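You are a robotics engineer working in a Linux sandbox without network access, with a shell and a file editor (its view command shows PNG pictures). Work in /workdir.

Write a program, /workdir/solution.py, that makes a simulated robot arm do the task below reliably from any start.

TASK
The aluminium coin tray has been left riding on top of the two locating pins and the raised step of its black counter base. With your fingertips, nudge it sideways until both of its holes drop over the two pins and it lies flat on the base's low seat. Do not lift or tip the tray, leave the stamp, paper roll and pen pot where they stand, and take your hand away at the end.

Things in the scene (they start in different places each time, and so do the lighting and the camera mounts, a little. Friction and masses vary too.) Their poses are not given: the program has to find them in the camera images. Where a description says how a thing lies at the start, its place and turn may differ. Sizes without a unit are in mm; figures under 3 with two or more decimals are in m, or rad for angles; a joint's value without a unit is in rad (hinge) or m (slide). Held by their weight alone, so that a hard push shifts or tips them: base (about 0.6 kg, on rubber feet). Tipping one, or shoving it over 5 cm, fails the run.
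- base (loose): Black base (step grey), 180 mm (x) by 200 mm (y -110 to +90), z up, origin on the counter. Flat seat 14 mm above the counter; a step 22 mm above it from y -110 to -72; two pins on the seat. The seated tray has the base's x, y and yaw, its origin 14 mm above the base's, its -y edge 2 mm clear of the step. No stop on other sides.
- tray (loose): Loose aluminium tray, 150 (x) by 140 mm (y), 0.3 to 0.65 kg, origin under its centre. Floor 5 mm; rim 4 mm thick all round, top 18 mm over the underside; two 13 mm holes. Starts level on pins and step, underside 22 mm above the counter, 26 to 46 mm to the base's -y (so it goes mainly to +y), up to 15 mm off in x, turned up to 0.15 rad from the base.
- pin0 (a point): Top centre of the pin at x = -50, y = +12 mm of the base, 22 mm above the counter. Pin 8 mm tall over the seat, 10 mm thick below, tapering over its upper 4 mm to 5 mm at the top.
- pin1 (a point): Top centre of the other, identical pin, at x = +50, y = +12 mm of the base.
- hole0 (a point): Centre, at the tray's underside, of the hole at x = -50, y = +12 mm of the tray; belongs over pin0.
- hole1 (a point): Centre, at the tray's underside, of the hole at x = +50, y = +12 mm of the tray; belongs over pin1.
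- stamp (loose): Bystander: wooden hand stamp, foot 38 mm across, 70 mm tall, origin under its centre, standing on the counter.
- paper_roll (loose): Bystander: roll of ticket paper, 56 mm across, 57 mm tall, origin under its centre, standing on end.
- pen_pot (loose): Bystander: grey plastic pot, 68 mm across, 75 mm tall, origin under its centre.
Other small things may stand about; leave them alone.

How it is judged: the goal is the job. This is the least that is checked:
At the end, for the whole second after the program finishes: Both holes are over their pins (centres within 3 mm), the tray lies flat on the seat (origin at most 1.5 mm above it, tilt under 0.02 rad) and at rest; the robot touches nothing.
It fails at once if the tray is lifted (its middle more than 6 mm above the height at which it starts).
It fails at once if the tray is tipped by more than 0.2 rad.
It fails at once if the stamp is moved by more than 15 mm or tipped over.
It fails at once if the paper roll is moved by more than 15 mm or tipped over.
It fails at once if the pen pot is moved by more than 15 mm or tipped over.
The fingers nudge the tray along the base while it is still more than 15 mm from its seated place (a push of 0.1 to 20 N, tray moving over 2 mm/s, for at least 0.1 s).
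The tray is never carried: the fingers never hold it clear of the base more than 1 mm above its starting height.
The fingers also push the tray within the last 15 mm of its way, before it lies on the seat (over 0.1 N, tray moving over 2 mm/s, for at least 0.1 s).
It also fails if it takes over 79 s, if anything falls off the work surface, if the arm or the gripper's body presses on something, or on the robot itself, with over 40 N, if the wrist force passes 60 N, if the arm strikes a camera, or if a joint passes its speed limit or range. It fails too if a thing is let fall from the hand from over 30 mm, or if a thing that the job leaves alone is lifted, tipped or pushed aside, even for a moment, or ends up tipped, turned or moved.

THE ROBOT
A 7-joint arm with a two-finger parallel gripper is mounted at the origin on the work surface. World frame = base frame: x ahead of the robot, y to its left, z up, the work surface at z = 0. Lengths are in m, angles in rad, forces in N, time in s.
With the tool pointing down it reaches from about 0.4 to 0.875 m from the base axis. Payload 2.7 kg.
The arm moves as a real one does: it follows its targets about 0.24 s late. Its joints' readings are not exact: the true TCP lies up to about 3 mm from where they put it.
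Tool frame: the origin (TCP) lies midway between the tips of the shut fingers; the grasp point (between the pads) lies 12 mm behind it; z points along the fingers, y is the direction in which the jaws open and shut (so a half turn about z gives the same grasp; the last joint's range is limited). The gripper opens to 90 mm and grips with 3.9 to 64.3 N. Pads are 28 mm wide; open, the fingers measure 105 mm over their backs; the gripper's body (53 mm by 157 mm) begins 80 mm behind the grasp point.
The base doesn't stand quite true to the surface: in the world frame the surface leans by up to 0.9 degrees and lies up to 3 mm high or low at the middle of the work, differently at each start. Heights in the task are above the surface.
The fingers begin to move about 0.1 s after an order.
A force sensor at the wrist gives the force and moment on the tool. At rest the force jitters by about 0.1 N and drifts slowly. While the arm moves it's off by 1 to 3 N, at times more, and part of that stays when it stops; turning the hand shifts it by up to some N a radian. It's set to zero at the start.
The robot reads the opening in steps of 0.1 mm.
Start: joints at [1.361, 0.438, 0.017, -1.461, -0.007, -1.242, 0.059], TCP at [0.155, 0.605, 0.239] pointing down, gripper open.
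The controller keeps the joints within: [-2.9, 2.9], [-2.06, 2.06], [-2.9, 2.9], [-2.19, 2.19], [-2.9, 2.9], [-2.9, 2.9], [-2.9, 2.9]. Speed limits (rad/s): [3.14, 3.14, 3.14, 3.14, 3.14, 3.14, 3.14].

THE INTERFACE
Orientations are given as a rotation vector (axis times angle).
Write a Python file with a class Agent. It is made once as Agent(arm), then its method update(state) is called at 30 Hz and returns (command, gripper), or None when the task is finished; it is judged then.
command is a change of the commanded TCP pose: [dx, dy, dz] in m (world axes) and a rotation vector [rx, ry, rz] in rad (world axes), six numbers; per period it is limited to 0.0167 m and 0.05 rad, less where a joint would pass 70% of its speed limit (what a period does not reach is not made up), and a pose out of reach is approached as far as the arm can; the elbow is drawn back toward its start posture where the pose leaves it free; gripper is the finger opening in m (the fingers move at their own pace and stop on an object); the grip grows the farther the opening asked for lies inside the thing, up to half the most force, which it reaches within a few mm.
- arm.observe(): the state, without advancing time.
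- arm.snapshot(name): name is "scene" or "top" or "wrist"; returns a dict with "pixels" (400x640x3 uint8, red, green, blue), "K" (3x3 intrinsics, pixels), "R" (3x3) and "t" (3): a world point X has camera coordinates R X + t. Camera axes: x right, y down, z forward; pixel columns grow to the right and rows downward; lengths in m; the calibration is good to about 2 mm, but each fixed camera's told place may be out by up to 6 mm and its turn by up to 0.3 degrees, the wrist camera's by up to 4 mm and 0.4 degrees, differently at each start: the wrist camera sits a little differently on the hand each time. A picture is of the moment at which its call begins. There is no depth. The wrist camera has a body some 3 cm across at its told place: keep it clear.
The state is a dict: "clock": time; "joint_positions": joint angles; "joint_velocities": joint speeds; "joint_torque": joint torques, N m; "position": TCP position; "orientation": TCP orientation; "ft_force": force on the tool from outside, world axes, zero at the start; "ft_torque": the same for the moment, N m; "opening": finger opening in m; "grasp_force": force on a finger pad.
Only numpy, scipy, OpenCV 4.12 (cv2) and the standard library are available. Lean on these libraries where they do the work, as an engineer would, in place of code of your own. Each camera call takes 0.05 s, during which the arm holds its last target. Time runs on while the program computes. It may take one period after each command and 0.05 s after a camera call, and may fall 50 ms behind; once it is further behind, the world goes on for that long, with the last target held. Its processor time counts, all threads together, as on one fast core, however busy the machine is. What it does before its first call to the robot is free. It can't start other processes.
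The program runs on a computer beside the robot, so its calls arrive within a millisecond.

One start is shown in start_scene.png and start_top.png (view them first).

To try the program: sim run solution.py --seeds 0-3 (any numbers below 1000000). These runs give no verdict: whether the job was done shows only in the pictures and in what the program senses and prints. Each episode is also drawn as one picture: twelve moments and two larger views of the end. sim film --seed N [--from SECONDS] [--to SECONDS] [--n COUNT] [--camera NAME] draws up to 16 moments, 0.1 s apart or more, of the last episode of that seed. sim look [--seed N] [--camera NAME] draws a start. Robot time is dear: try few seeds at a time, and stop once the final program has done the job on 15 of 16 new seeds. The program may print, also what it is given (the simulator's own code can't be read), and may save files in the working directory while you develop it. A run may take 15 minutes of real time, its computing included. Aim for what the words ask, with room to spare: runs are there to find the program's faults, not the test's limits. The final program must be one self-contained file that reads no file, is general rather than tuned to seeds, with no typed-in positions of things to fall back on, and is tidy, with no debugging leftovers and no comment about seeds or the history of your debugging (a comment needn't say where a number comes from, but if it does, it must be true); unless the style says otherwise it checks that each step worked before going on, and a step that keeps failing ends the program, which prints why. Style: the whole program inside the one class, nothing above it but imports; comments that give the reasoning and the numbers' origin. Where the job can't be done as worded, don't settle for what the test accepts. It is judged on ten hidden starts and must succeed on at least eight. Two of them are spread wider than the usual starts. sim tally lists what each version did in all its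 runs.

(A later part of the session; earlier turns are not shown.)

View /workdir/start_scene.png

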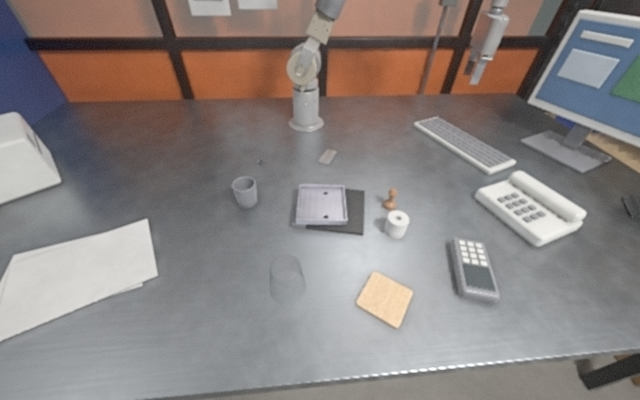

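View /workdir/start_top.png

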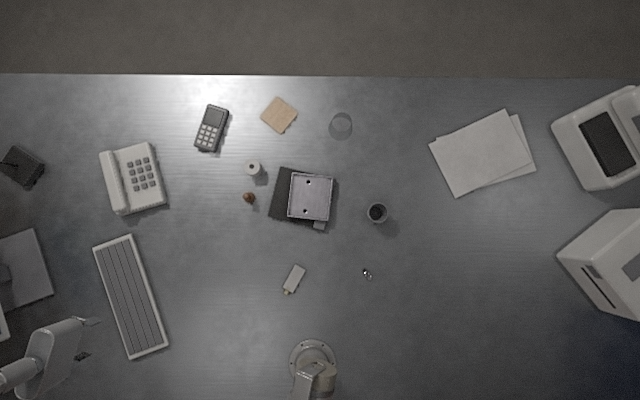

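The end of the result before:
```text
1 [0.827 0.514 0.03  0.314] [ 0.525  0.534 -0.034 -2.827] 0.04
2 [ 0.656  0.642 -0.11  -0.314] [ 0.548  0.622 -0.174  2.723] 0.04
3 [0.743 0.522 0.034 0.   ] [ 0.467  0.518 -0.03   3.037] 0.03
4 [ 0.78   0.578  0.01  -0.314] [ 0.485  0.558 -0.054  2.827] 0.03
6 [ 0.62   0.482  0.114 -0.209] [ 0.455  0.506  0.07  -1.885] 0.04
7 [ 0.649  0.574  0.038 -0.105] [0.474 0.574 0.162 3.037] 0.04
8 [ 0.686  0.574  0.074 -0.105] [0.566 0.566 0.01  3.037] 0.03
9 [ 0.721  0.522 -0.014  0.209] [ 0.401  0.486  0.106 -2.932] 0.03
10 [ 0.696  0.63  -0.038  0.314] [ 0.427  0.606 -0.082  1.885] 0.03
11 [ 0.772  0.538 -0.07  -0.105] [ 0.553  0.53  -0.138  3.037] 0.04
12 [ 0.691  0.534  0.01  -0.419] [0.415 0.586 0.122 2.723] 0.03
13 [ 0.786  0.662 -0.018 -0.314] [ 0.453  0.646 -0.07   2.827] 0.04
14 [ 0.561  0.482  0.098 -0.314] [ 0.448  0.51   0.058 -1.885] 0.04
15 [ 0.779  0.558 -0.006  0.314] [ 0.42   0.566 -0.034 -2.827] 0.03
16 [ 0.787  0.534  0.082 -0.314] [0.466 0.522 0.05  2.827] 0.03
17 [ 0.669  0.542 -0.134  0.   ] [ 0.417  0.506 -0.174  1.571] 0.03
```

```bash
cd /workdir; (sed '/^if __name__/,$d' coarse.py; cat <<'E'
import pickle
from scipy.spatial.transform import Rotation as Ro
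class Agent:
    def __init__(s,arm): s.arm=arm; s.g=s.run(); s.grip=0.09; s.log=[]
    def update(s,st):
        s.st=st; s.log.append(st)
        c=next(s.g,None)
        return None if c is None else (c,s.grip)
    def wait(s,t):
        for _ in range(int(t*30)): yield np.zeros(6)
    def move(s,p,yaw,v=0.25,w=0.6):
        R=Ro.from_euler('z',yaw)*Ro.from_euler('x',np.pi)
        d=np.r_[p-s.p,(R*s.R.inv()).as_rotvec()]
        n=int(30*max(0.5,1.5*np.linalg.norm(d[:3])/v,1.5*np.linalg.norm(d[3:])/1.2))
        u=np.linspace(0,1,n+1);u=u*u*(3-2*u)
        for k in np.diff(u): yield d*k
        s.p=p;s.R=R
        yield from s.wait(w)
        print(round(s.st['clock'],2),'err',(s.st['position']-p)*1000,(Ro.from_rotvec(s.st['orientation'])*R.inv()).as_rotvec(),s.st['ft_force'])
    def run(s):
        np.set_printoptions(precision=4,suppress=True)
        s.p=s.st['position'].copy();s.R=Ro.from_rotvec(s.st['orientation'])
        top=s.arm.snapshot('top')
        _,x,y,a=coarse(top)[0]
        print(x,y,a)
        W=lambda u,v,z:np.array([x+(np.cos(a)*u-np.sin(a)*v)/1e3,y+(np.sin(a)*u+np.cos(a)*v)/1e3,z/1e3])
        h=a+np.pi/2
        shots=[]
        def shot(): shots.append((s.arm.snapshot('wrist'),s.st))
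        yield from s.move(W(21,-40,200),h,0.35);shot()
        for q in [(21,-40,100),(-40,-30,100),(80,-30,100)]:
            yield from s.move(W(*q),h);shot()
        s.grip=0.07
        yield from s.move(W(0,-115,55),h);shot()
        s.grip=0.0
        yield from s.move(W(0,-36,55),h,w=1);shot()
        f0=s.st['ft_force'].copy()
        for i in range(200):
            yield np.array([0,0,-.0002,0,0,0]); s.p=s.p+[0,0,-.0002]
            if s.st['ft_force'][2]-f0[2]>4:break
        yield from s.wait(.3)
        shot()
        yield from s.move(W(0,-36,60),h)
        s.grip=.07
        yield from s.move(W(-95,-36,55),a);shot()
        yield from s.move(W(95,-36,55),a);shot()
        pickle.dump(dict(top=top,shots=shots,log=s.log,c=(x,y,a)),open('d/c_%d.pkl'%round(x*1000),'wb'))
E
) > p1.py; sim run p1.py --seeds 1-2; ls d pics
```

```text
seed 1: ran (22.4 s)
  peaks (forces smoothed over 0.04 s; joint_speed as a share of its limit): {'wrist_N': 12.55, 'joint_speed': 0.34}
  printed:
    0.514 0.02999999999999997 0.3141592653589842
    3.72 err [0.1914 1.0495 0.4686] [0.0028 0.0008 0.001 ] [ 0.6895  1.0161 -0.1747]
    4.97 err [0.434  0.9165 1.6313] [ 0.0032 -0.0003 -0.0004] [0.633  0.6634 0.039 ]
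    6.12 err [0.5151 0.4482 0.6916] [0.0017 0.0007 0.0002] [ 0.6658  1.1062 -0.0422]
    7.47 err [-0.2759  0.0363  1.2171] [ 0.0014 -0.0002 -0.0003] [0.6278 0.7661 0.3208]
    8.85 err [0.4436 0.7827 1.1124] [0.0016 0.0003 0.0002] [0.7536 1.0237 0.0566]
    10.4 err [0.1804 0.3034 0.8865] [ 0.0016  0.0005 -0.0002] [ 0.8146  0.9723 -0.0559]
    16.73 err [0.0493 1.1738 0.4059] [0.0029 0.0009 0.0004] [0.6792 0.9615 0.1154]
    19.27 err [0.941  0.5582 2.2247] [ 0.0014 -0.0043  0.001 ] [-1.7419 -0.5332 -0.0262]
    21.05 err [-0.9719  0.0278 -2.04  ] [-0.0006  0.0036 -0.0007] [-1.7843 -0.2767  0.0592]
seed 2: ran (23.33 s)
  peaks (forces smoothed over 0.04 s; joint_speed as a share of its limit): {'wrist_N': 9.23, 'joint_speed': 0.33}
  printed:
    0.63 -0.07800000000000001 -0.3141592653589753
    4.38 err [ 0.5232  0.6942 -0.3009] [0.0018 0.001  0.001 ] [ 0.145  -0.1613  0.2221]
    5.63 err [0.4127 0.3497 1.8008] [ 0.0015 -0.0014  0.    ] [-0.2468 -0.102   0.1461]
    6.78 err [0.436  0.392  0.6408] [ 0.0015 -0.0002  0.0002] [ 0.1461 -0.3082 -0.2233]
    8.13 err [-0.2594  0.5513  1.4296] [ 0.0012 -0.0014  0.0001] [-0.043  -0.1164  0.1898]
    9.52 err [0.8539 1.0068 0.9428] [ 0.0017 -0.0005  0.0013] [-0.1683 -0.2674  0.0719]
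    11.07 err [0.1925 0.4634 0.8863] [ 0.0016 -0.0006  0.0001] [-0.0911 -0.4168  0.048 ]
    17.67 err [-0.0742  0.1819  0.5391] [ 0.001  -0.0001  0.0004] [-0.0459 -0.3033 -0.2933]
    20.2 err [0.4144 0.8302 1.3082] [-0.0007 -0.002   0.0006] [-0.9971 -0.2148 -0.1672]
    21.98 err [-0.0644  0.6455  1.1168] [-0.0006 -0.002   0.0002] [-0.8537 -0.7038 -0.0003]
seed 1 drawn, picture: /workdir/pics/film_3_1.png
seed 2 drawn, picture: /workdir/pics/film_3_2.png
2 run
d:
c_514.pkl
c_630.pkl
p0.pkl

pics:
film_3_1.png
film_3_2.png
look_1.png
look_10.png
look_11.png
look_12.png
look_13.png
look_14.png
look_15.png
look_16.png
look_17.png
look_2.png
look_3.png
look_4.png
look_5.png
look_6.png
look_7.png
look_8.png
look_9.png
```

```bash
cd /workdir; python3 -c "
import cv2,numpy as np,pickle
np.set_printoptions(precision=4,suppress=True)
for k in (514,630):
  D=pickle.load(open(f'd/c_{k}.pkl','rb'))
  a=[c['pixels'][:,:,::-1] for c,s in D['shots']]
  cv2.imwrite(f'm{k}.png',np.vstack([np.hstack(a[i:i+3]) for i in range(0,9,3)]))
  L=D['log'];i=[j for j,s in enumerate(L) if s['ft_force'][2]>4 and s['clock']>11][0]
  for s in L[i-130:i-10:10]+L[i-10:i+20]: print(round(s['clock'],2),s['position'],s['ft_force'])
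"
```

View /workdir/m514.png

View /workdir/m630.png

```text
10.95 [ 0.5258 -0.0033  0.0555] [0.9161 1.0225 0.1077]
11.28 [ 0.5263 -0.0029  0.0547] [0.9243 0.8634 0.1355]
11.62 [ 0.5254 -0.0027  0.0506] [ 0.5319  0.9199 -0.1355]
11.95 [ 0.5253 -0.0036  0.0483] [0.7452 0.6838 0.0928]
12.28 [ 0.5253 -0.0039  0.0463] [0.8206 0.88   0.0138]
12.62 [ 0.5253 -0.0039  0.0443] [0.8276 0.9951 0.4476]
12.95 [ 0.5253 -0.0039  0.0423] [0.6634 1.1598 0.5261]
13.28 [ 0.5253 -0.0039  0.0403] [0.8717 1.1741 0.1986]
13.62 [ 0.5253 -0.0039  0.0383] [0.7246 0.9377 0.0321]
13.95 [ 0.5253 -0.004   0.0363] [ 0.6338  1.1094 -0.0811]
14.28 [ 0.5253 -0.004   0.0343] [0.7124 1.1599 0.207 ]
14.62 [ 0.5253 -0.0041  0.0323] [ 0.6737  1.1969 -0.0988]
14.95 [ 0.5253 -0.0041  0.0303] [ 0.6033  0.9895 -0.0227]
14.98 [ 0.5253 -0.0041  0.0301] [0.7511 1.1203 0.1797]
15.02 [ 0.5253 -0.0041  0.0299] [0.6818 0.6395 0.084 ]
15.05 [ 0.5253 -0.0042  0.0297] [0.5371 1.1744 0.0366]
15.08 [ 0.5253 -0.0042  0.0295] [0.7293 0.7979 0.1377]
15.12 [ 0.5253 -0.0042  0.0293] [0.4454 0.9426 0.0834]
15.15 [ 0.5253 -0.0042  0.0291] [ 0.5891  0.7012 -0.0229]
15.18 [ 0.5254 -0.0042  0.0289] [ 0.6511  0.815  -0.0867]
15.22 [ 0.5253 -0.0041  0.0287] [ 0.5515  0.799  -0.119 ]
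15.25 [ 0.5254 -0.0041  0.0285] [0.3401 0.424  2.9016]
15.28 [ 0.5253 -0.0041  0.0285] [0.0385 0.6536 5.3676]
15.32 [ 0.5253 -0.0041  0.0285] [0.1722 0.862  6.2624]
15.35 [ 0.5254 -0.0041  0.0285] [-0.5834  0.7967  8.0467]
15.38 [ 0.5254 -0.0041  0.0284] [-1.0121  0.7461  9.2937]
15.42 [ 0.5254 -0.0041  0.0284] [-1.1026  0.8504  9.9793]
15.45 [ 0.5254 -0.0041  0.0284] [-1.1959  0.7745 10.479 ]
15.48 [ 0.5254 -0.0041  0.0284] [-1.2448  0.9195 10.8398]
15.52 [ 0.5254 -0.0041  0.0284] [-1.1765  1.0211 11.1236]
15.55 [ 0.5254 -0.0041  0.0284] [-1.2859  0.9286 11.3685]
15.58 [ 0.5254 -0.0041  0.0284] [-2.4454  0.6943 12.1021]
15.67 [ 0.5254 -0.0041  0.0284] [-2.3559  0.8752 12.0832]
15.7 [ 0.5254 -0.0041  0.0284] [-2.2702  0.7444 12.026 ]
15.73 [ 0.5254 -0.0041  0.0284] [-2.1991  1.0126 12.0531]
15.77 [ 0.5254 -0.0041  0.0284] [-2.1796  0.9881 12.1567]
15.8 [ 0.5254 -0.0041  0.0284] [-2.2057  0.9259 12.0176]
15.83 [ 0.5254 -0.0041  0.0284] [-2.2864  0.9594 12.169 ]
15.87 [ 0.5254 -0.0041  0.0284] [-2.2784  0.7982 12.044 ]
15.9 [ 0.5254 -0.0041  0.0284] [-0.9925  0.8025 10.7595]
15.93 [ 0.5253 -0.0041  0.0286] [2.7471 0.3879 0.6989]
15.97 [ 0.5242 -0.004   0.0292] [ 0.8057  0.9039 -0.2753]
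11.88 [ 0.6202 -0.1107  0.0535] [ 0.1726 -0.3716  0.1027]
12.22 [ 0.6203 -0.111   0.0514] [ 0.3941 -0.2916  0.1678]
12.55 [ 0.6192 -0.1119  0.0488] [ 0.1184 -0.4711 -0.108 ]
12.88 [ 0.619  -0.1119  0.0467] [-0.0296 -0.0988  0.1425]
13.22 [ 0.619  -0.1118  0.0447] [-0.0665 -0.2786 -0.0678]
13.55 [ 0.619  -0.1118  0.0427] [-0.1633 -0.199  -0.0092]
13.88 [ 0.619  -0.1118  0.0407] [ 0.136  -0.0477 -0.0995]
14.22 [ 0.619  -0.1118  0.0387] [ 0.0751 -0.0617 -0.1479]
14.55 [ 0.619  -0.1118  0.0367] [-0.0806 -0.0383 -0.1839]
14.88 [ 0.619  -0.1118  0.0347] [-0.0549 -0.0432 -0.165 ]
15.22 [ 0.619  -0.1118  0.0327] [-0.0469 -0.0195 -0.0384]
15.55 [ 0.619  -0.1118  0.0307] [0.0034 0.0789 0.2615]
15.88 [ 0.619  -0.1118  0.0287] [0.0469 0.118  0.1227]
15.92 [ 0.619  -0.1118  0.0285] [-0.2188  0.3725  0.253 ]
15.95 [ 0.619  -0.1118  0.0283] [ 0.0778 -0.0288  0.2027]
15.98 [ 0.619  -0.1118  0.0281] [ 0.039  -0.0096  0.1583]
16.02 [ 0.619  -0.1118  0.0279] [-0.0066 -0.3167  0.5061]
16.05 [ 0.619  -0.1118  0.0277] [-0.1557  0.0195  0.2982]
16.08 [ 0.619  -0.1118  0.0275] [-0.2297  0.1137  0.36  ]
16.12 [ 0.619  -0.1118  0.0273] [-0.2023 -0.0152  0.3638]
16.15 [ 0.619  -0.1118  0.0271] [-0.1597 -0.0721  0.1331]
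16.18 [ 0.619  -0.1119  0.0269] [-0.3847  0.0928  2.463 ]
16.22 [ 0.619  -0.1119  0.0269] [-0.6409  0.3366  4.4041]
16.25 [ 0.619  -0.1119  0.0269] [-0.7061  0.4817  4.761 ]
16.28 [ 0.619  -0.1119  0.0269] [-0.7525  0.5916  5.517 ]
16.32 [ 0.6191 -0.1119  0.0268] [-2.0381  0.7834  7.3378]
16.35 [ 0.6191 -0.1119  0.0268] [-1.8983  0.9083  7.996 ]
16.38 [ 0.6191 -0.1119  0.0268] [-2.2311  0.922   8.3355]
16.42 [ 0.6191 -0.1119  0.0268] [-2.158   0.9259  8.7002]
16.45 [ 0.6191 -0.1119  0.0268] [-2.1824  0.8727  8.6902]
16.48 [ 0.6191 -0.1119  0.0268] [-2.222   0.9959  8.9305]
16.52 [ 0.6191 -0.1119  0.0268] [-2.1307  0.9605  9.0303]
16.6 [ 0.6191 -0.1119  0.0268] [-2.2147  0.9328  9.153 ]
16.63 [ 0.6191 -0.1119  0.0268] [-2.3294  1.0846  9.2774]
16.67 [ 0.6191 -0.1119  0.0268] [-2.1719  0.9395  8.9811]
16.7 [ 0.6191 -0.1119  0.0268] [-2.1377  1.1171  9.2194]
16.73 [ 0.6191 -0.1119  0.0268] [-2.07    0.9113  9.1693]
16.77 [ 0.6191 -0.1119  0.0268] [-2.0346  1.0374  9.0977]
16.8 [ 0.6191 -0.1119  0.0268] [-2.1782  0.9384  9.2533]
16.83 [ 0.6191 -0.1119  0.0268] [-2.0162  0.9823  9.1261]
16.87 [ 0.619  -0.1118  0.0269] [ 1.3793 -0.3193  3.8306]
16.9 [ 0.6183 -0.1118  0.0273] [-0.0625 -0.3959  0.3848]
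```

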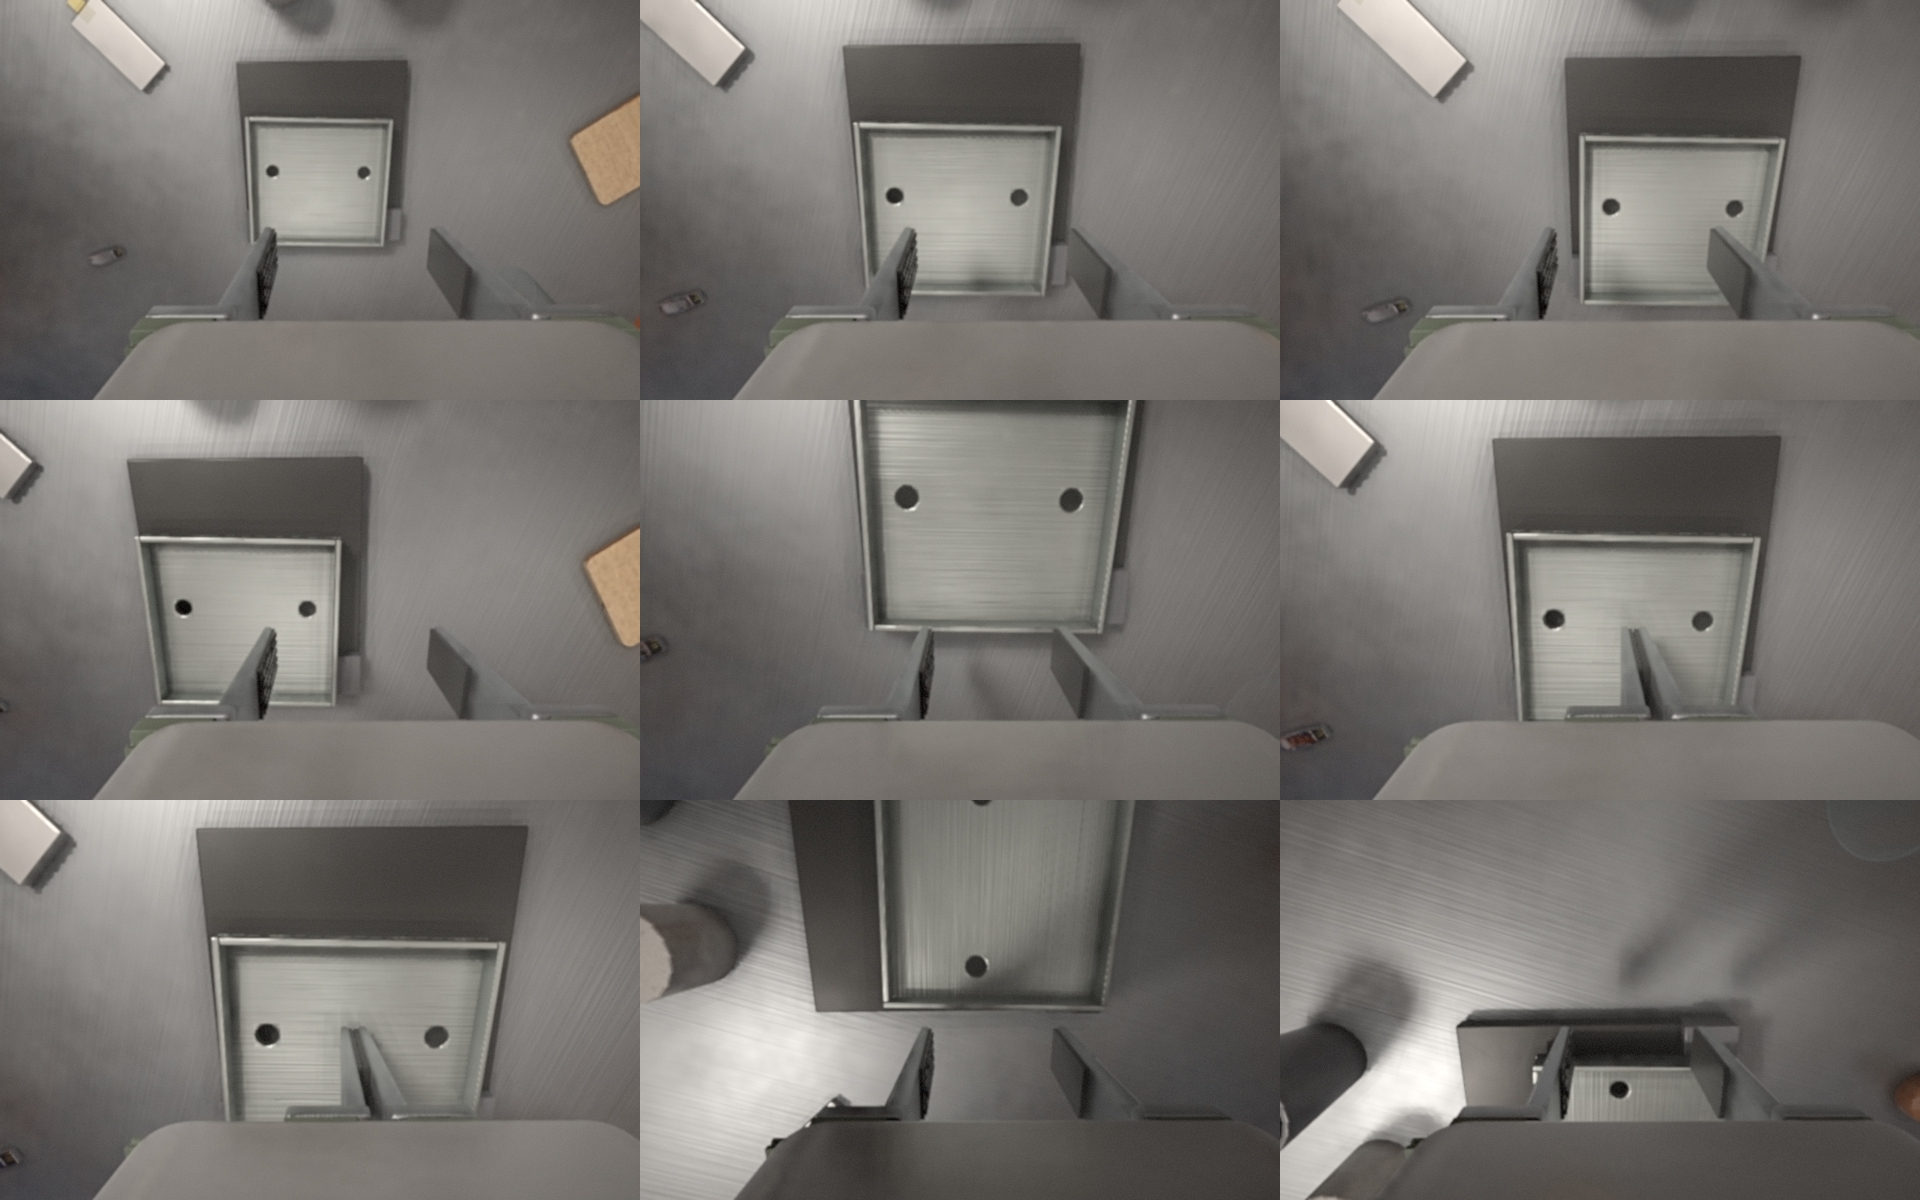

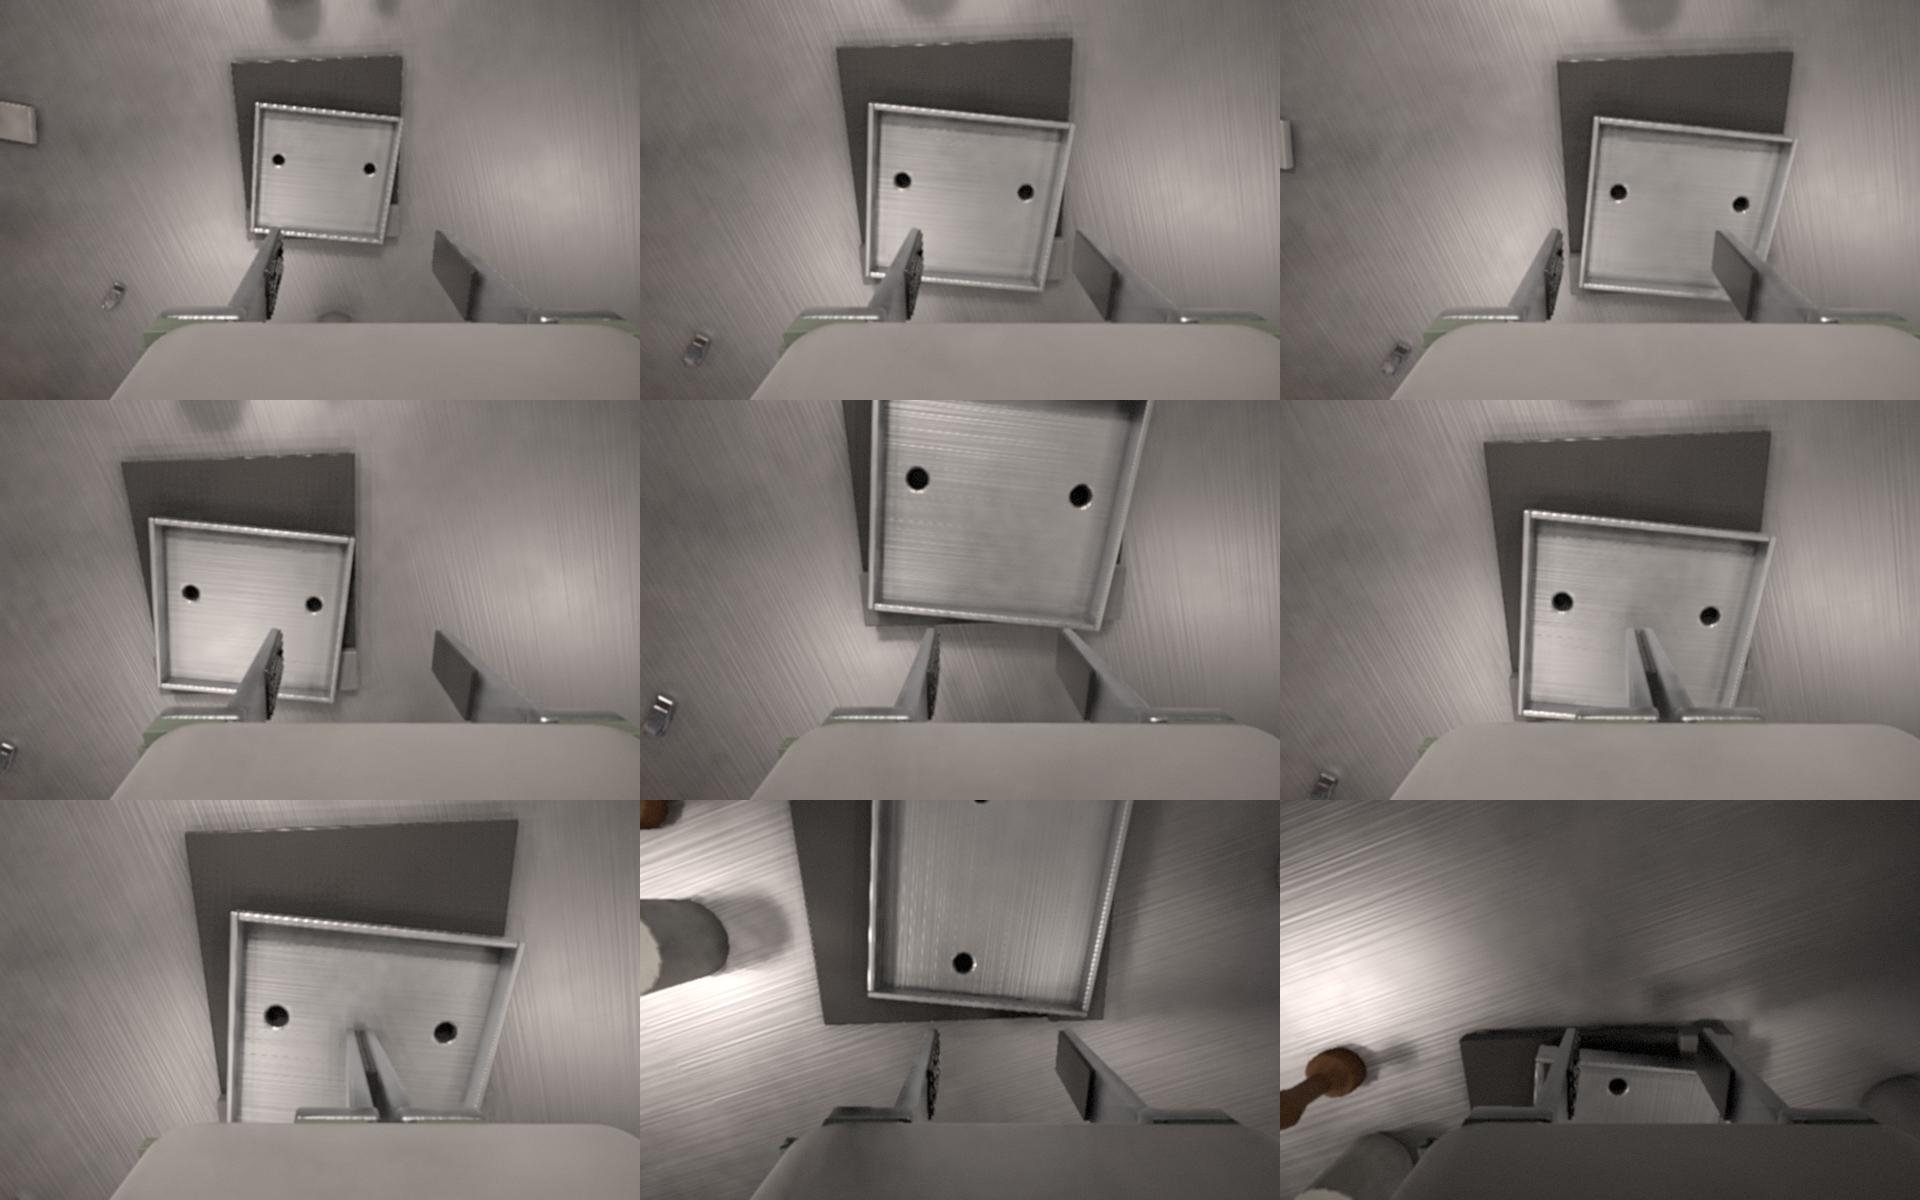

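```bash
cd /workdir; cat > solution.py <<'E'
import cv2
import numpy as np
from scipy.ndimage import gaussian_filter1d
from scipy.optimize import least_squares
from scipy.signal import find_peaks
from scipy.spatial.transform import Rotation


class Agent:
    """Nudges the coin tray over its two pins.

    The top camera finds the base roughly. The wrist camera then measures the
    base (by its outline, as the pins are hidden) and the tray (by its holes) in
    one picture, so that the camera's mounting error cancels between the two.
    Two spread fingertips behind the tray square it and move it on, one pad at
    its side centres it, and the two fingertips push it home. The holes are
    watched during every push, and a fresh look after it decides the next one.

    A pose is [x, y, z, yaw], with z at the face that the camera sees: the seat
    of the base, the floor of the tray. "Rear" is the base's -y. Units are m,
    rad, N and s. Steps that take time are generators, one command per period.
    """

    # Sizes from the task's description.
    BASE_HALF_X, BASE_FRONT = 0.090, 0.090
    TRAY_HALF_X, TRAY_HALF_Y = 0.075, 0.070
    HOLE_X, HOLE_Y, HOLE_RADIUS = 0.050, 0.012, 0.0065
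    RIM = 0.013           # the rim's top over the tray's floor: 18 - 5 mm
    FLOOR_RIDING = 0.013  # the floor over the seat while on the pins: 8 + 5 mm
    FLOOR_SEATED = 0.005
    DT, LAG = 1 / 30, 0.24

    # Fingertip heights over the seat.
    Z_AWAY = 0.170    # far above the tallest bystander (75 mm)
    Z_SURVEY = 0.066  # the holes and the base's front edge fit in one picture
    Z_HOVER = 0.040   # 14 mm over the rim
    Z_SIDE = 0.018    # the idle finger is 5 mm over the floor, 8 mm of pad push
    Z_REAR = 0.013    # 5 mm over the step, 5 mm under even a seated tray's rim

    SPREAD = 0.080    # opening for pushes: wide, yet clear of the tray's corners
    GAP = 0.008       # left beside the tray going down: twice the camera's error
    STAGE_Y = -0.016  # centring is done here, where no pin can enter a hole yet
    LAST_START = 62   # a push begun later might not end, hand away, within 79 s
    LAST_PUSH = 72

    class Failure(Exception):
        """A step did not work and trying again will not help."""

    def __init__(self, arm):
        self.arm = arm
        self.state = None
        self.target = None   # commanded TCP position
        self.heading = None  # commanded yaw of the tool's x axis
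        self.opening = 0.0
        self.base = None
        self.tray = None
        self.seat_z = None   # the TCP's z reading with the fingertips at seat level
        self.steps = self.run()

    def update(self, state):
        self.state = state
        command = next(self.steps, None)
        return None if command is None else (command, self.opening)

    # ---------------------------------------------------------------- the job

    def run(self):
        self.target = np.array(self.state["position"], float)
        tool = Rotation.from_rotvec(self.state["orientation"]).as_matrix()
        self.heading = np.arctan2(tool[1, 0], tool[0, 0])
        try:
            yield from self.find_work()
            yield from self.survey()
            yield from self.touch_floor()
            yield from self.seat_tray()
            print("Tray seated:", self.describe())
        except self.Failure as reason:
            print("Stopped:", reason)
        if self.seat_z is not None:
            yield from self.move([*self.target[:2], self.seat_z + self.Z_AWAY])

    def find_work(self):
        """Try the top camera's best guesses from a height that is safe anywhere."""
        for guess in self.guess_bases(self.picture("top")):
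            yield from self.move(self.to_world(guess, [0.010, -0.035, self.Z_AWAY]),
                                 guess[3], speed=0.35)
            view = self.picture("wrist")
            # The tray starts 26 to 46 mm to the rear: look round the middle of that.
            expected = np.r_[self.to_world(guess, [0, -0.036, self.FLOOR_RIDING]), guess[3]]
            tray = self.measure_tray(view, expected, reach=0.030)
            if tray is None:
                continue
            guess[2] = tray[2] - self.FLOOR_RIDING
            base = self.measure_base(view, self.search_base(view, guess), tray)
            if base is not None:
                self.base, self.tray, self.seat_z = base, tray, base[2]
                return
        raise self.Failure("found no tray on a base")

    def survey(self):
        """Measure base and tray; if glare or a finger spoils it, shift the viewpoint."""
        self.opening = 0.0  # shut, the fingers show between the holes
        for x, y in ((0.010, -0.035), (-0.010, -0.025), (0.025, -0.040)):
            yield from self.move(self.over(self.base, x, y, self.Z_SURVEY), self.base[3])
            view = self.picture("wrist")
            tray = self.measure_tray(view, self.tray, reach=0.015)
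            if tray is None:
                continue
            base = self.measure_base(view, self.base, tray)
            if base is None:  # it may have slid out of the fit's short reach
                base = self.measure_base(view, self.search_base(view, self.base), tray)
            if base is not None:
                self.base, self.tray = base, tray
                return
        raise self.Failure("cannot make out the holes and the base's outline")

    def touch_floor(self):
        """Feel for the tray's floor: the camera's 4 mm is too coarse for 5 mm margins.

        The spot lies between pins and step, so the touch cannot tip the tray.
        """
        start = self.over(self.tray, 0, -0.005, self.FLOOR_RIDING + 0.010)
        yield from self.move(start, speed=0.1, guarded=True)
        rest = yield from self.mean_force()
        while self.state["ft_force"][2] - rest[2] < 1.5:  # slow motion adds about 0.5 N
            if self.target[2] < start[2] - 0.020:
                raise self.Failure("felt no tray where the camera saw it")
            yield self.shift([0, 0, -0.005 * self.DT])
        self.seat_z = self.state["position"][2] - self.FLOOR_RIDING
        yield from self.rise()

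    def seat_tray(self):
        """Choose a push from the last look, make it and look again, until seated."""
        squared = False
        while not self.seated():
            if self.state["clock"] > self.LAST_START:
                raise self.Failure("the pushes did not seat the tray: " + self.describe())
            x, y, _, _ = self.offset()
            if not squared:
                yield from self.push_rear(max(self.STAGE_Y, y + 0.004), home=False)
                squared = True
            # A 5 mm pin top enters a 13 mm hole from 4 mm off: allow half of that,
            # plus what gentle steering takes out on the way that is left.
            elif abs(x) > 0.002 + 0.05 * max(-y, 0):
                yield from self.push_side()
            elif y < 0.002:
                yield from self.push_rear(0.0, home=True)
            else:
                raise self.Failure("the tray is past the pins: " + self.describe())
            yield from self.survey()

    def push_rear(self, goal_y, home):
        """Push the rear rim with both fingertips, held square to the base."""
        x, y, _, yaw = self.offset()
        # A skewed tray meets one finger first; nearer the corner it turns sooner.
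        x += self.TRAY_HALF_Y * np.sin(yaw) - np.clip(0.15 * yaw, -0.012, 0.012)
        # That finger is up to 60 mm off the middle; half a pad is 14 mm.
        y -= self.TRAY_HALF_Y + 0.060 * abs(yaw) + 0.014 + self.GAP
        yield from self.lower(self.over(self.base, x, y, self.Z_REAR), self.base[3])

        def velocity():
            x, y, lift, yaw = self.offset()
            left = goal_y - y
            if not home and abs(yaw) > 0.02:  # go on to square it, but short of the pins
                left = max(left, -0.009 - y)
            speed = np.clip(left, 0.004, 0.012)  # a second's way; slow keeps the lag small
            if lift < 0.0015 or left < (0 if home else speed * self.LAG):
                return None
            # While the tray turns, its rear rim swings sideways, and the fingers go
            # with it so that their friction does not hinder the turn. Once square it
            # is steered, so gently that the push still passes between the fingers.
            skew = np.clip((abs(yaw) - 0.015) / 0.02, 0, 1)
            slope = 0.6 * skew * np.sign(yaw) + (1 - skew) * np.clip(x / 0.008, -0.3, 0.3)
            return speed * np.array([-slope, 1, 0])

        yield from self.push(velocity, np.array([0, 1, 0]), travel=-self.TRAY_HALF_Y - y)

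    def push_side(self):
        """Centre the tray with one pad, flat on the middle of a side rim.

        That pushes through the centre of friction, so the tray hardly turns. The
        other finger hangs free over the floor, and both holes stay in view.
        """
        x = self.offset()[0]
        side = np.sign(x)
        hand_x = side * (self.TRAY_HALF_X + self.GAP - self.SPREAD / 2)
        yield from self.lower(self.over(self.tray, hand_x, 0, self.Z_SIDE), self.base[3])

        def velocity():
            left = side * self.offset()[0]
            speed = np.clip(left, 0.004, 0.010)
            return None if left < speed * self.LAG else np.array([-side * speed, 0, 0])

        yield from self.push(velocity, np.array([-side, 0, 0]), travel=abs(x) + 2 * self.GAP)

    def push(self, velocity, axis, travel):
        """Follow velocity() (base axes) while watching the holes, then let go.

        The push also ends after `travel` along `axis`, if the holes are lost, or
        at 7 N: more than the heaviest tray weighs, so it is no longer sliding.
        """
        rest = yield from self.mean_force()
        axes = self.turn(self.base[3])
        axis = axes @ axis
        start = self.target.copy()
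        misses, force = 0, 0.0
        while misses < 3 and force < 7 and (self.target - start) @ axis < travel:
            tray = self.measure_tray(self.picture("wrist"), self.tray, reach=0.008)
            if tray is None:
                misses += 1
            else:
                self.tray, misses = tray, 0
            wanted = velocity()
            if wanted is None or self.state["clock"] > self.LAST_PUSH:
                break
            forces = []
            for _ in range(3):  # these periods also make up for the picture's 0.05 s
                yield self.shift(axes @ wanted * (self.DT + 0.05 / 3))
                forces.append(self.state["ft_force"])
            force = np.linalg.norm(np.mean(forces, axis=0) - rest)
        if force < 7:
            yield from self.wait(self.LAG)
        # Back off before rising, or the fingers' friction would lift the rim.
        yield from self.move(self.target - 0.006 * axis, settle=0.1)
        yield from self.rise()

    def offset(self):
        """The tray's x, y, height and yaw from its seated pose, in the base's axes."""
        x, y, z = self.turn(self.base[3]).T @ (self.tray[:3] - self.base[:3])
        return x, y, z - self.FLOOR_SEATED, self.wrap(self.tray[3] - self.base[3])

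    def seated(self):
        """Both holes on their pins and down: caught on the step they stay 3.3 mm up."""
        x, y, lift, yaw = self.offset()
        return np.hypot(x, abs(y) + self.HOLE_X * abs(yaw)) < 0.003 and lift < 0.0017

    def describe(self):
        x, y, lift, yaw = self.offset()
        return f"x {x * 1e3:.1f}, y {y * 1e3:.1f}, height {lift * 1e3:.1f} mm, yaw {yaw:.3f} rad"

    # ----------------------------------------------------------------- motion

    def shift(self, step, spin=0.0):
        """One period's command, with the commanded pose kept up to date."""
        self.target = self.target + step
        self.heading += spin
        return np.r_[step, 0, 0, spin]

    def wait(self, seconds):
        for _ in range(round(seconds / self.DT)):
            yield np.zeros(6)

    def mean_force(self):
        """The force at rest: the sensor's zero shifts with every move."""
        readings = []
        for command in self.wait(0.2):
            yield command
            readings.append(self.state["ft_force"])
        return np.mean(readings, axis=0)

    def move(self, goal, yaw=None, speed=0.2, settle=0.5, guarded=False):
        """Move smoothly in a line, turning the camera's side of the hand to yaw's +y.

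        A guarded move goes back if the fingers land on something: 6 N is twice
        the sensor's usual error in motion.
        """
        start, rest = self.target.copy(), self.state["ft_force"][2]
        step, spin = np.asarray(goal) - start, 0.0
        if yaw is not None:
            # The last joint is at mid-range when the tool's x points away from the robot.
            azimuth = np.arctan2(goal[1], goal[0])
            spin = azimuth + self.wrap(yaw + np.pi / 2 - azimuth) - self.heading
        # The cubic blend peaks at 1.5 times its mean rate; the hand turns at 1.2 rad/s.
        seconds = max(0.4, 1.5 * np.linalg.norm(step) / speed, 1.5 * abs(spin) / 1.2)
        u = np.linspace(0, 1, round(seconds / self.DT) + 1)
        for share in np.r_[np.diff(u * u * (3 - 2 * u)), np.zeros(round(settle / self.DT))]:
            yield self.shift(step * share, spin * share)
            if guarded and self.state["ft_force"][2] - rest > 6:
                yield from self.move(start)
                raise self.Failure("the fingers met something on the way down")
        if settle >= 2 * self.LAG and np.linalg.norm(self.state["position"] - goal) > 0.010:
            raise self.Failure("the arm cannot reach its place")

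    def lower(self, goal, yaw):
        """Spread the fingers over a place and bring them straight down to it."""
        self.opening = self.SPREAD
        yield from self.move([*goal[:2], self.seat_z + self.Z_HOVER], yaw, settle=0.3)
        for command in self.wait(2.0):
            if abs(self.state["opening"] - self.SPREAD) < 0.002:
                break
            yield command
        else:
            raise self.Failure("the fingers did not open")
        yield from self.move(goal, speed=0.04, guarded=True)

    def rise(self):
        yield from self.move([*self.target[:2], self.seat_z + self.Z_HOVER], settle=0.1)

    # --------------------------------------------------------------- geometry

    @staticmethod
    def wrap(angle):
        return (angle + np.pi) % (2 * np.pi) - np.pi

    @staticmethod
    def turn(yaw):
        return cv2.Rodrigues(np.array([0.0, 0.0, yaw]))[0]

    def to_world(self, pose, points):
        return np.asarray(points) @ self.turn(pose[3]).T + pose[:3]

    def over(self, pose, x, y, height):
        """The TCP position over (x, y) of a pose, at a height over the seat."""
        return np.r_[self.to_world(pose, [x, y, 0])[:2], self.seat_z + height]

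    @staticmethod
    def eye(view):
        return -view["R"].T @ view["t"]

    def along_sight(self, view, points, z):
        """Slide points along their lines of sight to the height z."""
        eye = self.eye(view)
        return eye + (points - eye) * (z - eye[2]) / (points[:, 2:] - eye[2])

    # ----------------------------------------------------------------- vision

    def picture(self, camera):
        """A snapshot in log brightness, where an edge is as strong in shade as in light."""
        shot = self.arm.snapshot(camera)
        view = {key: np.asarray(shot[key], float) for key in "KRt"}
        grey = cv2.cvtColor(shot["pixels"], cv2.COLOR_RGB2GRAY)
        view["log"] = np.log(grey.astype(np.float32) + 10)  # the 10 tames noise in the black
        return view

    def plan(self, view, pose, xs, ys):
        """The picture redrawn on an even grid in a pose's plane, indexed [y, x]."""
        axes = view["R"] @ self.turn(pose[3])
        corner = view["R"] @ self.to_world(pose, [xs[0], ys[0], 0]) + view["t"]
        warp = view["K"] @ np.c_[axes[:, 0] * (xs[1] - xs[0]), axes[:, 1] * (ys[1] - ys[0]), corner]
        return cv2.warpPerspective(view["log"], warp, (len(xs), len(ys)),
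                                   flags=cv2.INTER_LINEAR | cv2.WARP_INVERSE_MAP,
                                   borderMode=cv2.BORDER_REPLICATE)

    def guess_bases(self, view):
        """The four poses in the arm's reach most like a light tray on a black seat."""
        def detail(image):  # drops the slow changes of the lighting
            return cv2.GaussianBlur(image, (0, 0), 0.8) - cv2.GaussianBlur(image, (0, 0), 5)

        cell, half = 0.004, 36  # about a pixel of the top camera; the base fits at any yaw
        xs, ys = np.arange(0.22, 1.0, cell), np.arange(-0.5, 0.5, cell)
        counter = detail(self.plan(view, np.array([0, 0, 0.022, 0]), xs, ys))
        v, u = np.mgrid[-half:half + 1, -half:half + 1] * cell
        matches = []
        for yaw in np.linspace(-np.pi, np.pi, 60, endpoint=False):
            x, y = np.cos(yaw) * u + np.sin(yaw) * v, np.cos(yaw) * v - np.sin(yaw) * u
            sketch = np.zeros(u.shape, np.float32)  # the grey step looks like the counter
            sketch[(abs(x) < self.BASE_HALF_X) & (y > -0.072) & (y < self.BASE_FRONT)] = -1
            sketch[(abs(x) < self.TRAY_HALF_X) & (abs(y + 0.036) < self.TRAY_HALF_Y)] = 0.3
            scores = cv2.matchTemplate(counter, detail(sketch), cv2.TM_CCOEFF_NORMED)
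            _, score, _, (col, row) = cv2.minMaxLoc(scores)
            matches.append((score, xs[col + half], ys[row + half], yaw))
        guesses = []
        for _, x, y, yaw in sorted(matches, reverse=True):
            if all(np.hypot(x - g[0], y - g[1]) > 0.03 or abs(self.wrap(yaw - g[3])) > 0.5
                   for g in guesses):
                guesses.append(np.array([x, y, 0.014, yaw]))
        return guesses[:4]

    def measure_tray(self, view, near, reach):
        """The tray's pose from its holes, each sought within reach; None if not seen.

        Only a thin ring at a hole's edge is matched, as a pin may fill the rest.
        The holes' known spacing gives their distance, and so the tray's height.
        """
        cell, band = 0.0002, 0.0012  # a pin leaves 1.5 mm of the hole free
        half = round((self.HOLE_RADIUS + 2 * band) / cell)
        r = np.hypot(*np.mgrid[-half:half + 1, -half:half + 1]) * cell
        d = (r - self.HOLE_RADIUS) / band
        ring = d * np.exp(-d * d) / np.maximum(r, cell)
        ring = (ring / ring.clip(0).sum()).astype(np.float32)
        count = half + round(reach / cell)
        grid = np.arange(-count, count + 1) * cell
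        holes = []
        for x in (-self.HOLE_X, self.HOLE_X):
            patch = self.plan(view, near, x + grid, self.HOLE_Y + grid)
            patch = np.minimum(patch - np.median(patch), 0)  # glints must not pull the match
            _, score, _, (col, row) = cv2.minMaxLoc(cv2.matchTemplate(patch, ring, cv2.TM_CCORR))
            if score < 0.1:
                return None
            holes.append([x + grid[col + half], self.HOLE_Y + grid[row + half], 0])
        holes, eye = self.to_world(near, holes), self.eye(view)
        scale = 2 * self.HOLE_X / np.linalg.norm(holes[1] - holes[0])
        if abs(scale - 1) > 0.06:  # the whole 8 mm drop, seen from 180 mm, is 0.045
            return None
        holes = eye + scale * (holes - eye)
        yaw = np.arctan2(holes[1, 1] - holes[0, 1], holes[1, 0] - holes[0, 0])
        return np.r_[holes.mean(axis=0) - self.turn(yaw) @ [0, self.HOLE_Y, 0], yaw]

    def search_base(self, view, near):
        """The pose within 25 mm and 0.3 rad whose front and sides brighten most outward."""
        cell = 0.001
        across = np.arange(-25, 26) * cell

        def slope(pose, xs, ys, axis):
            return gaussian_filter1d(self.plan(view, pose, xs, ys).mean(axis), 1.5, order=1)

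        found = []
        for yaw in near[3] + np.linspace(-0.3, 0.3, 41):
            pose = np.r_[near[:3], yaw]
            front = slope(pose, np.arange(-0.07, 0.07, cell), self.BASE_FRONT + across, 1)
            y = across[front.argmax()]
            beside = self.BASE_FRONT + y + np.arange(-0.035, -0.003, cell)  # ahead of the tray
            sides = (slope(pose, across + self.BASE_HALF_X, beside, 0)
                     - slope(pose, across - self.BASE_HALF_X, beside, 0))
            place = self.to_world(pose, [across[sides.argmax()], y, 0])
            found.append((2 * front.max() + sides.max(), *place, yaw))
        return np.array(max(found)[1:])

    def outline_points(self, view, near, tray):
        """Points on the seat's front and side edges, with outward normals in base axes."""
        corners = np.array([[-1, -1, 1], [1, -1, 1], [1, 1, 1], [-1, 1, 1]])
        rim = self.to_world(tray, corners * [self.TRAY_HALF_X, self.TRAY_HALF_Y, self.RIM])
        hidden = self.along_sight(view, rim, near[2])[:, :2].astype(np.float32)
        spots = [(x, self.BASE_FRONT, np.pi / 2) for x in np.linspace(-0.08, 0.08, 21)]
        for y in np.linspace(0.0, 0.084, 15):
            spots += [(self.BASE_HALF_X, y, 0.0), (-self.BASE_HALF_X, y, np.pi)]
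        cell = 0.0002
        across, along = np.arange(-25, 26) * cell, np.linspace(-0.003, 0.003, 9)
        points, normals = [], []
        for x, y, outward in spots:
            spot = np.r_[self.to_world(near, [x, y, 0]), near[3] + outward]
            if cv2.pointPolygonTest(hidden, (spot[0], spot[1]), True) > -0.006:
                continue
            profile = self.plan(view, spot, across, along).mean(axis=0)
            slope = gaussian_filter1d(profile, 2.5, order=1) / cell
            # The innermost clear edge (3% a mm) is the seat's; its shadow's lies beyond.
            peaks, _ = find_peaks(slope, height=max(30, 0.4 * slope.max()))
            if len(peaks):
                points.append(self.to_world(spot, [across[peaks[0]], 0, 0]))
                normals.append(np.round([np.cos(outward), np.sin(outward), 0]))
        return np.reshape(points, (-1, 3)), np.reshape(normals, (-1, 3))

    def measure_base(self, view, near, tray):
        """Fit the base's pose to its outline; None unless all three edges agree."""
        points, normals = self.outline_points(view, near, tray)
        edges = [normals[:, 1] > 0, normals[:, 0] > 0, normals[:, 0] < 0]
        if min(edge.sum() for edge in edges) < 2:
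            return None
        size = np.where(edges[0], self.BASE_FRONT, self.BASE_HALF_X)

        def misfit_mm(pose):
            local = (self.along_sight(view, points, pose[2]) - pose[:3]) @ self.turn(pose[3])
            return 1e3 * ((local * normals).sum(axis=1) - size)

        fit = least_squares(misfit_mm, near, loss="soft_l1", f_scale=0.3)
        if any(np.median(abs(fit.fun[edge])) > 0.7 for edge in edges):
            return None
        return fit.x
E
cat > off.py <<'E'
import pickle,numpy as np,cv2,time
from solution import Agent
np.set_printoptions(precision=1,suppress=True,linewidth=150)
class Arm:
    def snapshot(s,n): return s.c
arm=Arm();A=Agent(arm)
def V(c): arm.c=c; return A.picture('')
if __name__=='__main__':
  rows=[]
  for k in (514,630):
    D=pickle.load(open(f'd/c_{k}.pkl','rb'))
    g=A.guess_bases(V(D['top']))[0]
    print(D['shots'][0][1]['joint_positions'])
    e=np.r_[A.to_world(g,[0,-.036,.013]),g[3]]
    r=[]
    for i,(c,s) in enumerate(D['shots'][:7]):
        v=V(c);t0=time.time()
        t=A.measure_tray(v,e,.03 if i==0 else .008);e=t;t1=time.time()
        r.append(np.vstack([np.exp(A.plan(v,t,x+np.arange(-.012,.012,.0001),.012-np.arange(-.012,.012,.0001)))-10 for x in(-.05,.05)]))
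        g[2]=t[2]-.013
        sb=A.search_base(v,g);b=A.measure_base(v,sb,t)
        if b is not None: A.base,A.tray=b,t
        print(i,t*1e3,sb*1e3,None if b is None else (b*1e3,A.describe()),round(t1-t0,3),round(time.time()-t1,3))
    rows.append(np.hstack(r))
  m=cv2.cvtColor(np.vstack(rows).clip(0,255).astype(np.uint8),cv2.COLOR_GRAY2BGR)
  for i in range(7):
    for j in range(4): cv2.circle(m,(120+240*i,120+240*j),65,(0,0,255),1)
  cv2.imwrite('m.png',m)
E
python3 off.py
```

View /workdir/m.png

```text
[ 0.2  0.4 -0.2 -1.7  0.1 -1.1 -1.9]
0 [524.4 -11.5  29.1 302.2] [519.6  25.1  16.1 329.2] (array([518.1,  25.1,  14. , 324.1]), 'x -5.7, y -36.7, height 10.1 mm, yaw -0.022 rad') 0.012 0.029
1 [524.6 -11.8  28.6 298.2] [518.7  24.8  15.6 329.2] (array([518.1,  25. ,  14.1, 324.7]), 'x -5.6, y -36.9, height 9.6 mm, yaw -0.026 rad') 0.004 0.026
2 [524.7 -11.4  28.1 300.2] [518.4  25.7  15.1 329.2] (array([518.2,  25.8,  12.9, 323.4]), 'x -5.6, y -37.3, height 10.3 mm, yaw -0.023 rad') 0.004 0.025
3 [524.9 -11.7  29.6 302.2] [519.6  25.1  16.6 329.2] None 0.004 0.025
4 [523.8 -12.4  28.4 296.2] [513.5  12.7  15.4 449.2] None 0.004 0.02
5 [524.7 -11.8  28.4 302.2] [518.7  24.8  15.4 329.2] (array([517.7,  25.1,  13.6, 321.4]), 'x -5.0, y -37.2, height 9.8 mm, yaw -0.019 rad') 0.004 0.026
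6 [524.7 -11.9  28.  302.2] [517.6  24.4  15.  314.2] (array([517.7,  25.1,  13.6, 321.5]), 'x -5.0, y -37.4, height 9.5 mm, yaw -0.019 rad') 0.004 0.023
[-0.   0.5 -0.2 -1.4  0.1 -1.2 -1.5]
0 [ 621.  -112.5   24.8 -402.8] [ 627.2  -82.    11.8 -269.2] None 0.007 0.024
1 [ 620.8 -112.7   25.9 -412.8] [ 627.   -82.9   12.9 -269.2] (array([ 627. ,  -82.5,   11.2, -270. ]), 'x 2.0, y -30.8, height 9.6 mm, yaw -0.143 rad') 0.004 0.023
2 [ 620.7 -111.9   27.9 -416.7] [ 627.   -82.9   14.9 -269.2] (array([ 627.4,  -82.3,   12.1, -270.1]), 'x 1.4, y -30.3, height 10.7 mm, yaw -0.147 rad') 0.004 0.024
3 [ 620.7 -113.1   26.4 -408.7] [ 627.   -82.9   13.4 -269.2] (array([ 626.2,  -82.3,   10.4, -273.2]), 'x 3.0, y -31.1, height 11.0 mm, yaw -0.135 rad') 0.004 0.025
4 [ 620.4 -112.7   26.4 -412.7] [ 628.2 -100.7   13.4 -194.2] None 0.004 0.02
5 [ 620.6 -112.7   26.4 -414.7] [ 627.   -82.9   13.4 -269.2] (array([ 627.1,  -82.6,   11.9, -269.9]), 'x 1.8, y -30.7, height 9.4 mm, yaw -0.145 rad') 0.004 0.026
6 [ 620.5 -112.8   26.  -414.7] [ 627.   -82.9   13.  -269.2] (array([ 626.9,  -82.7,   12. , -270.2]), 'x 1.9, y -30.7, height 9.0 mm, yaw -0.144 rad') 0.004 0.024
```

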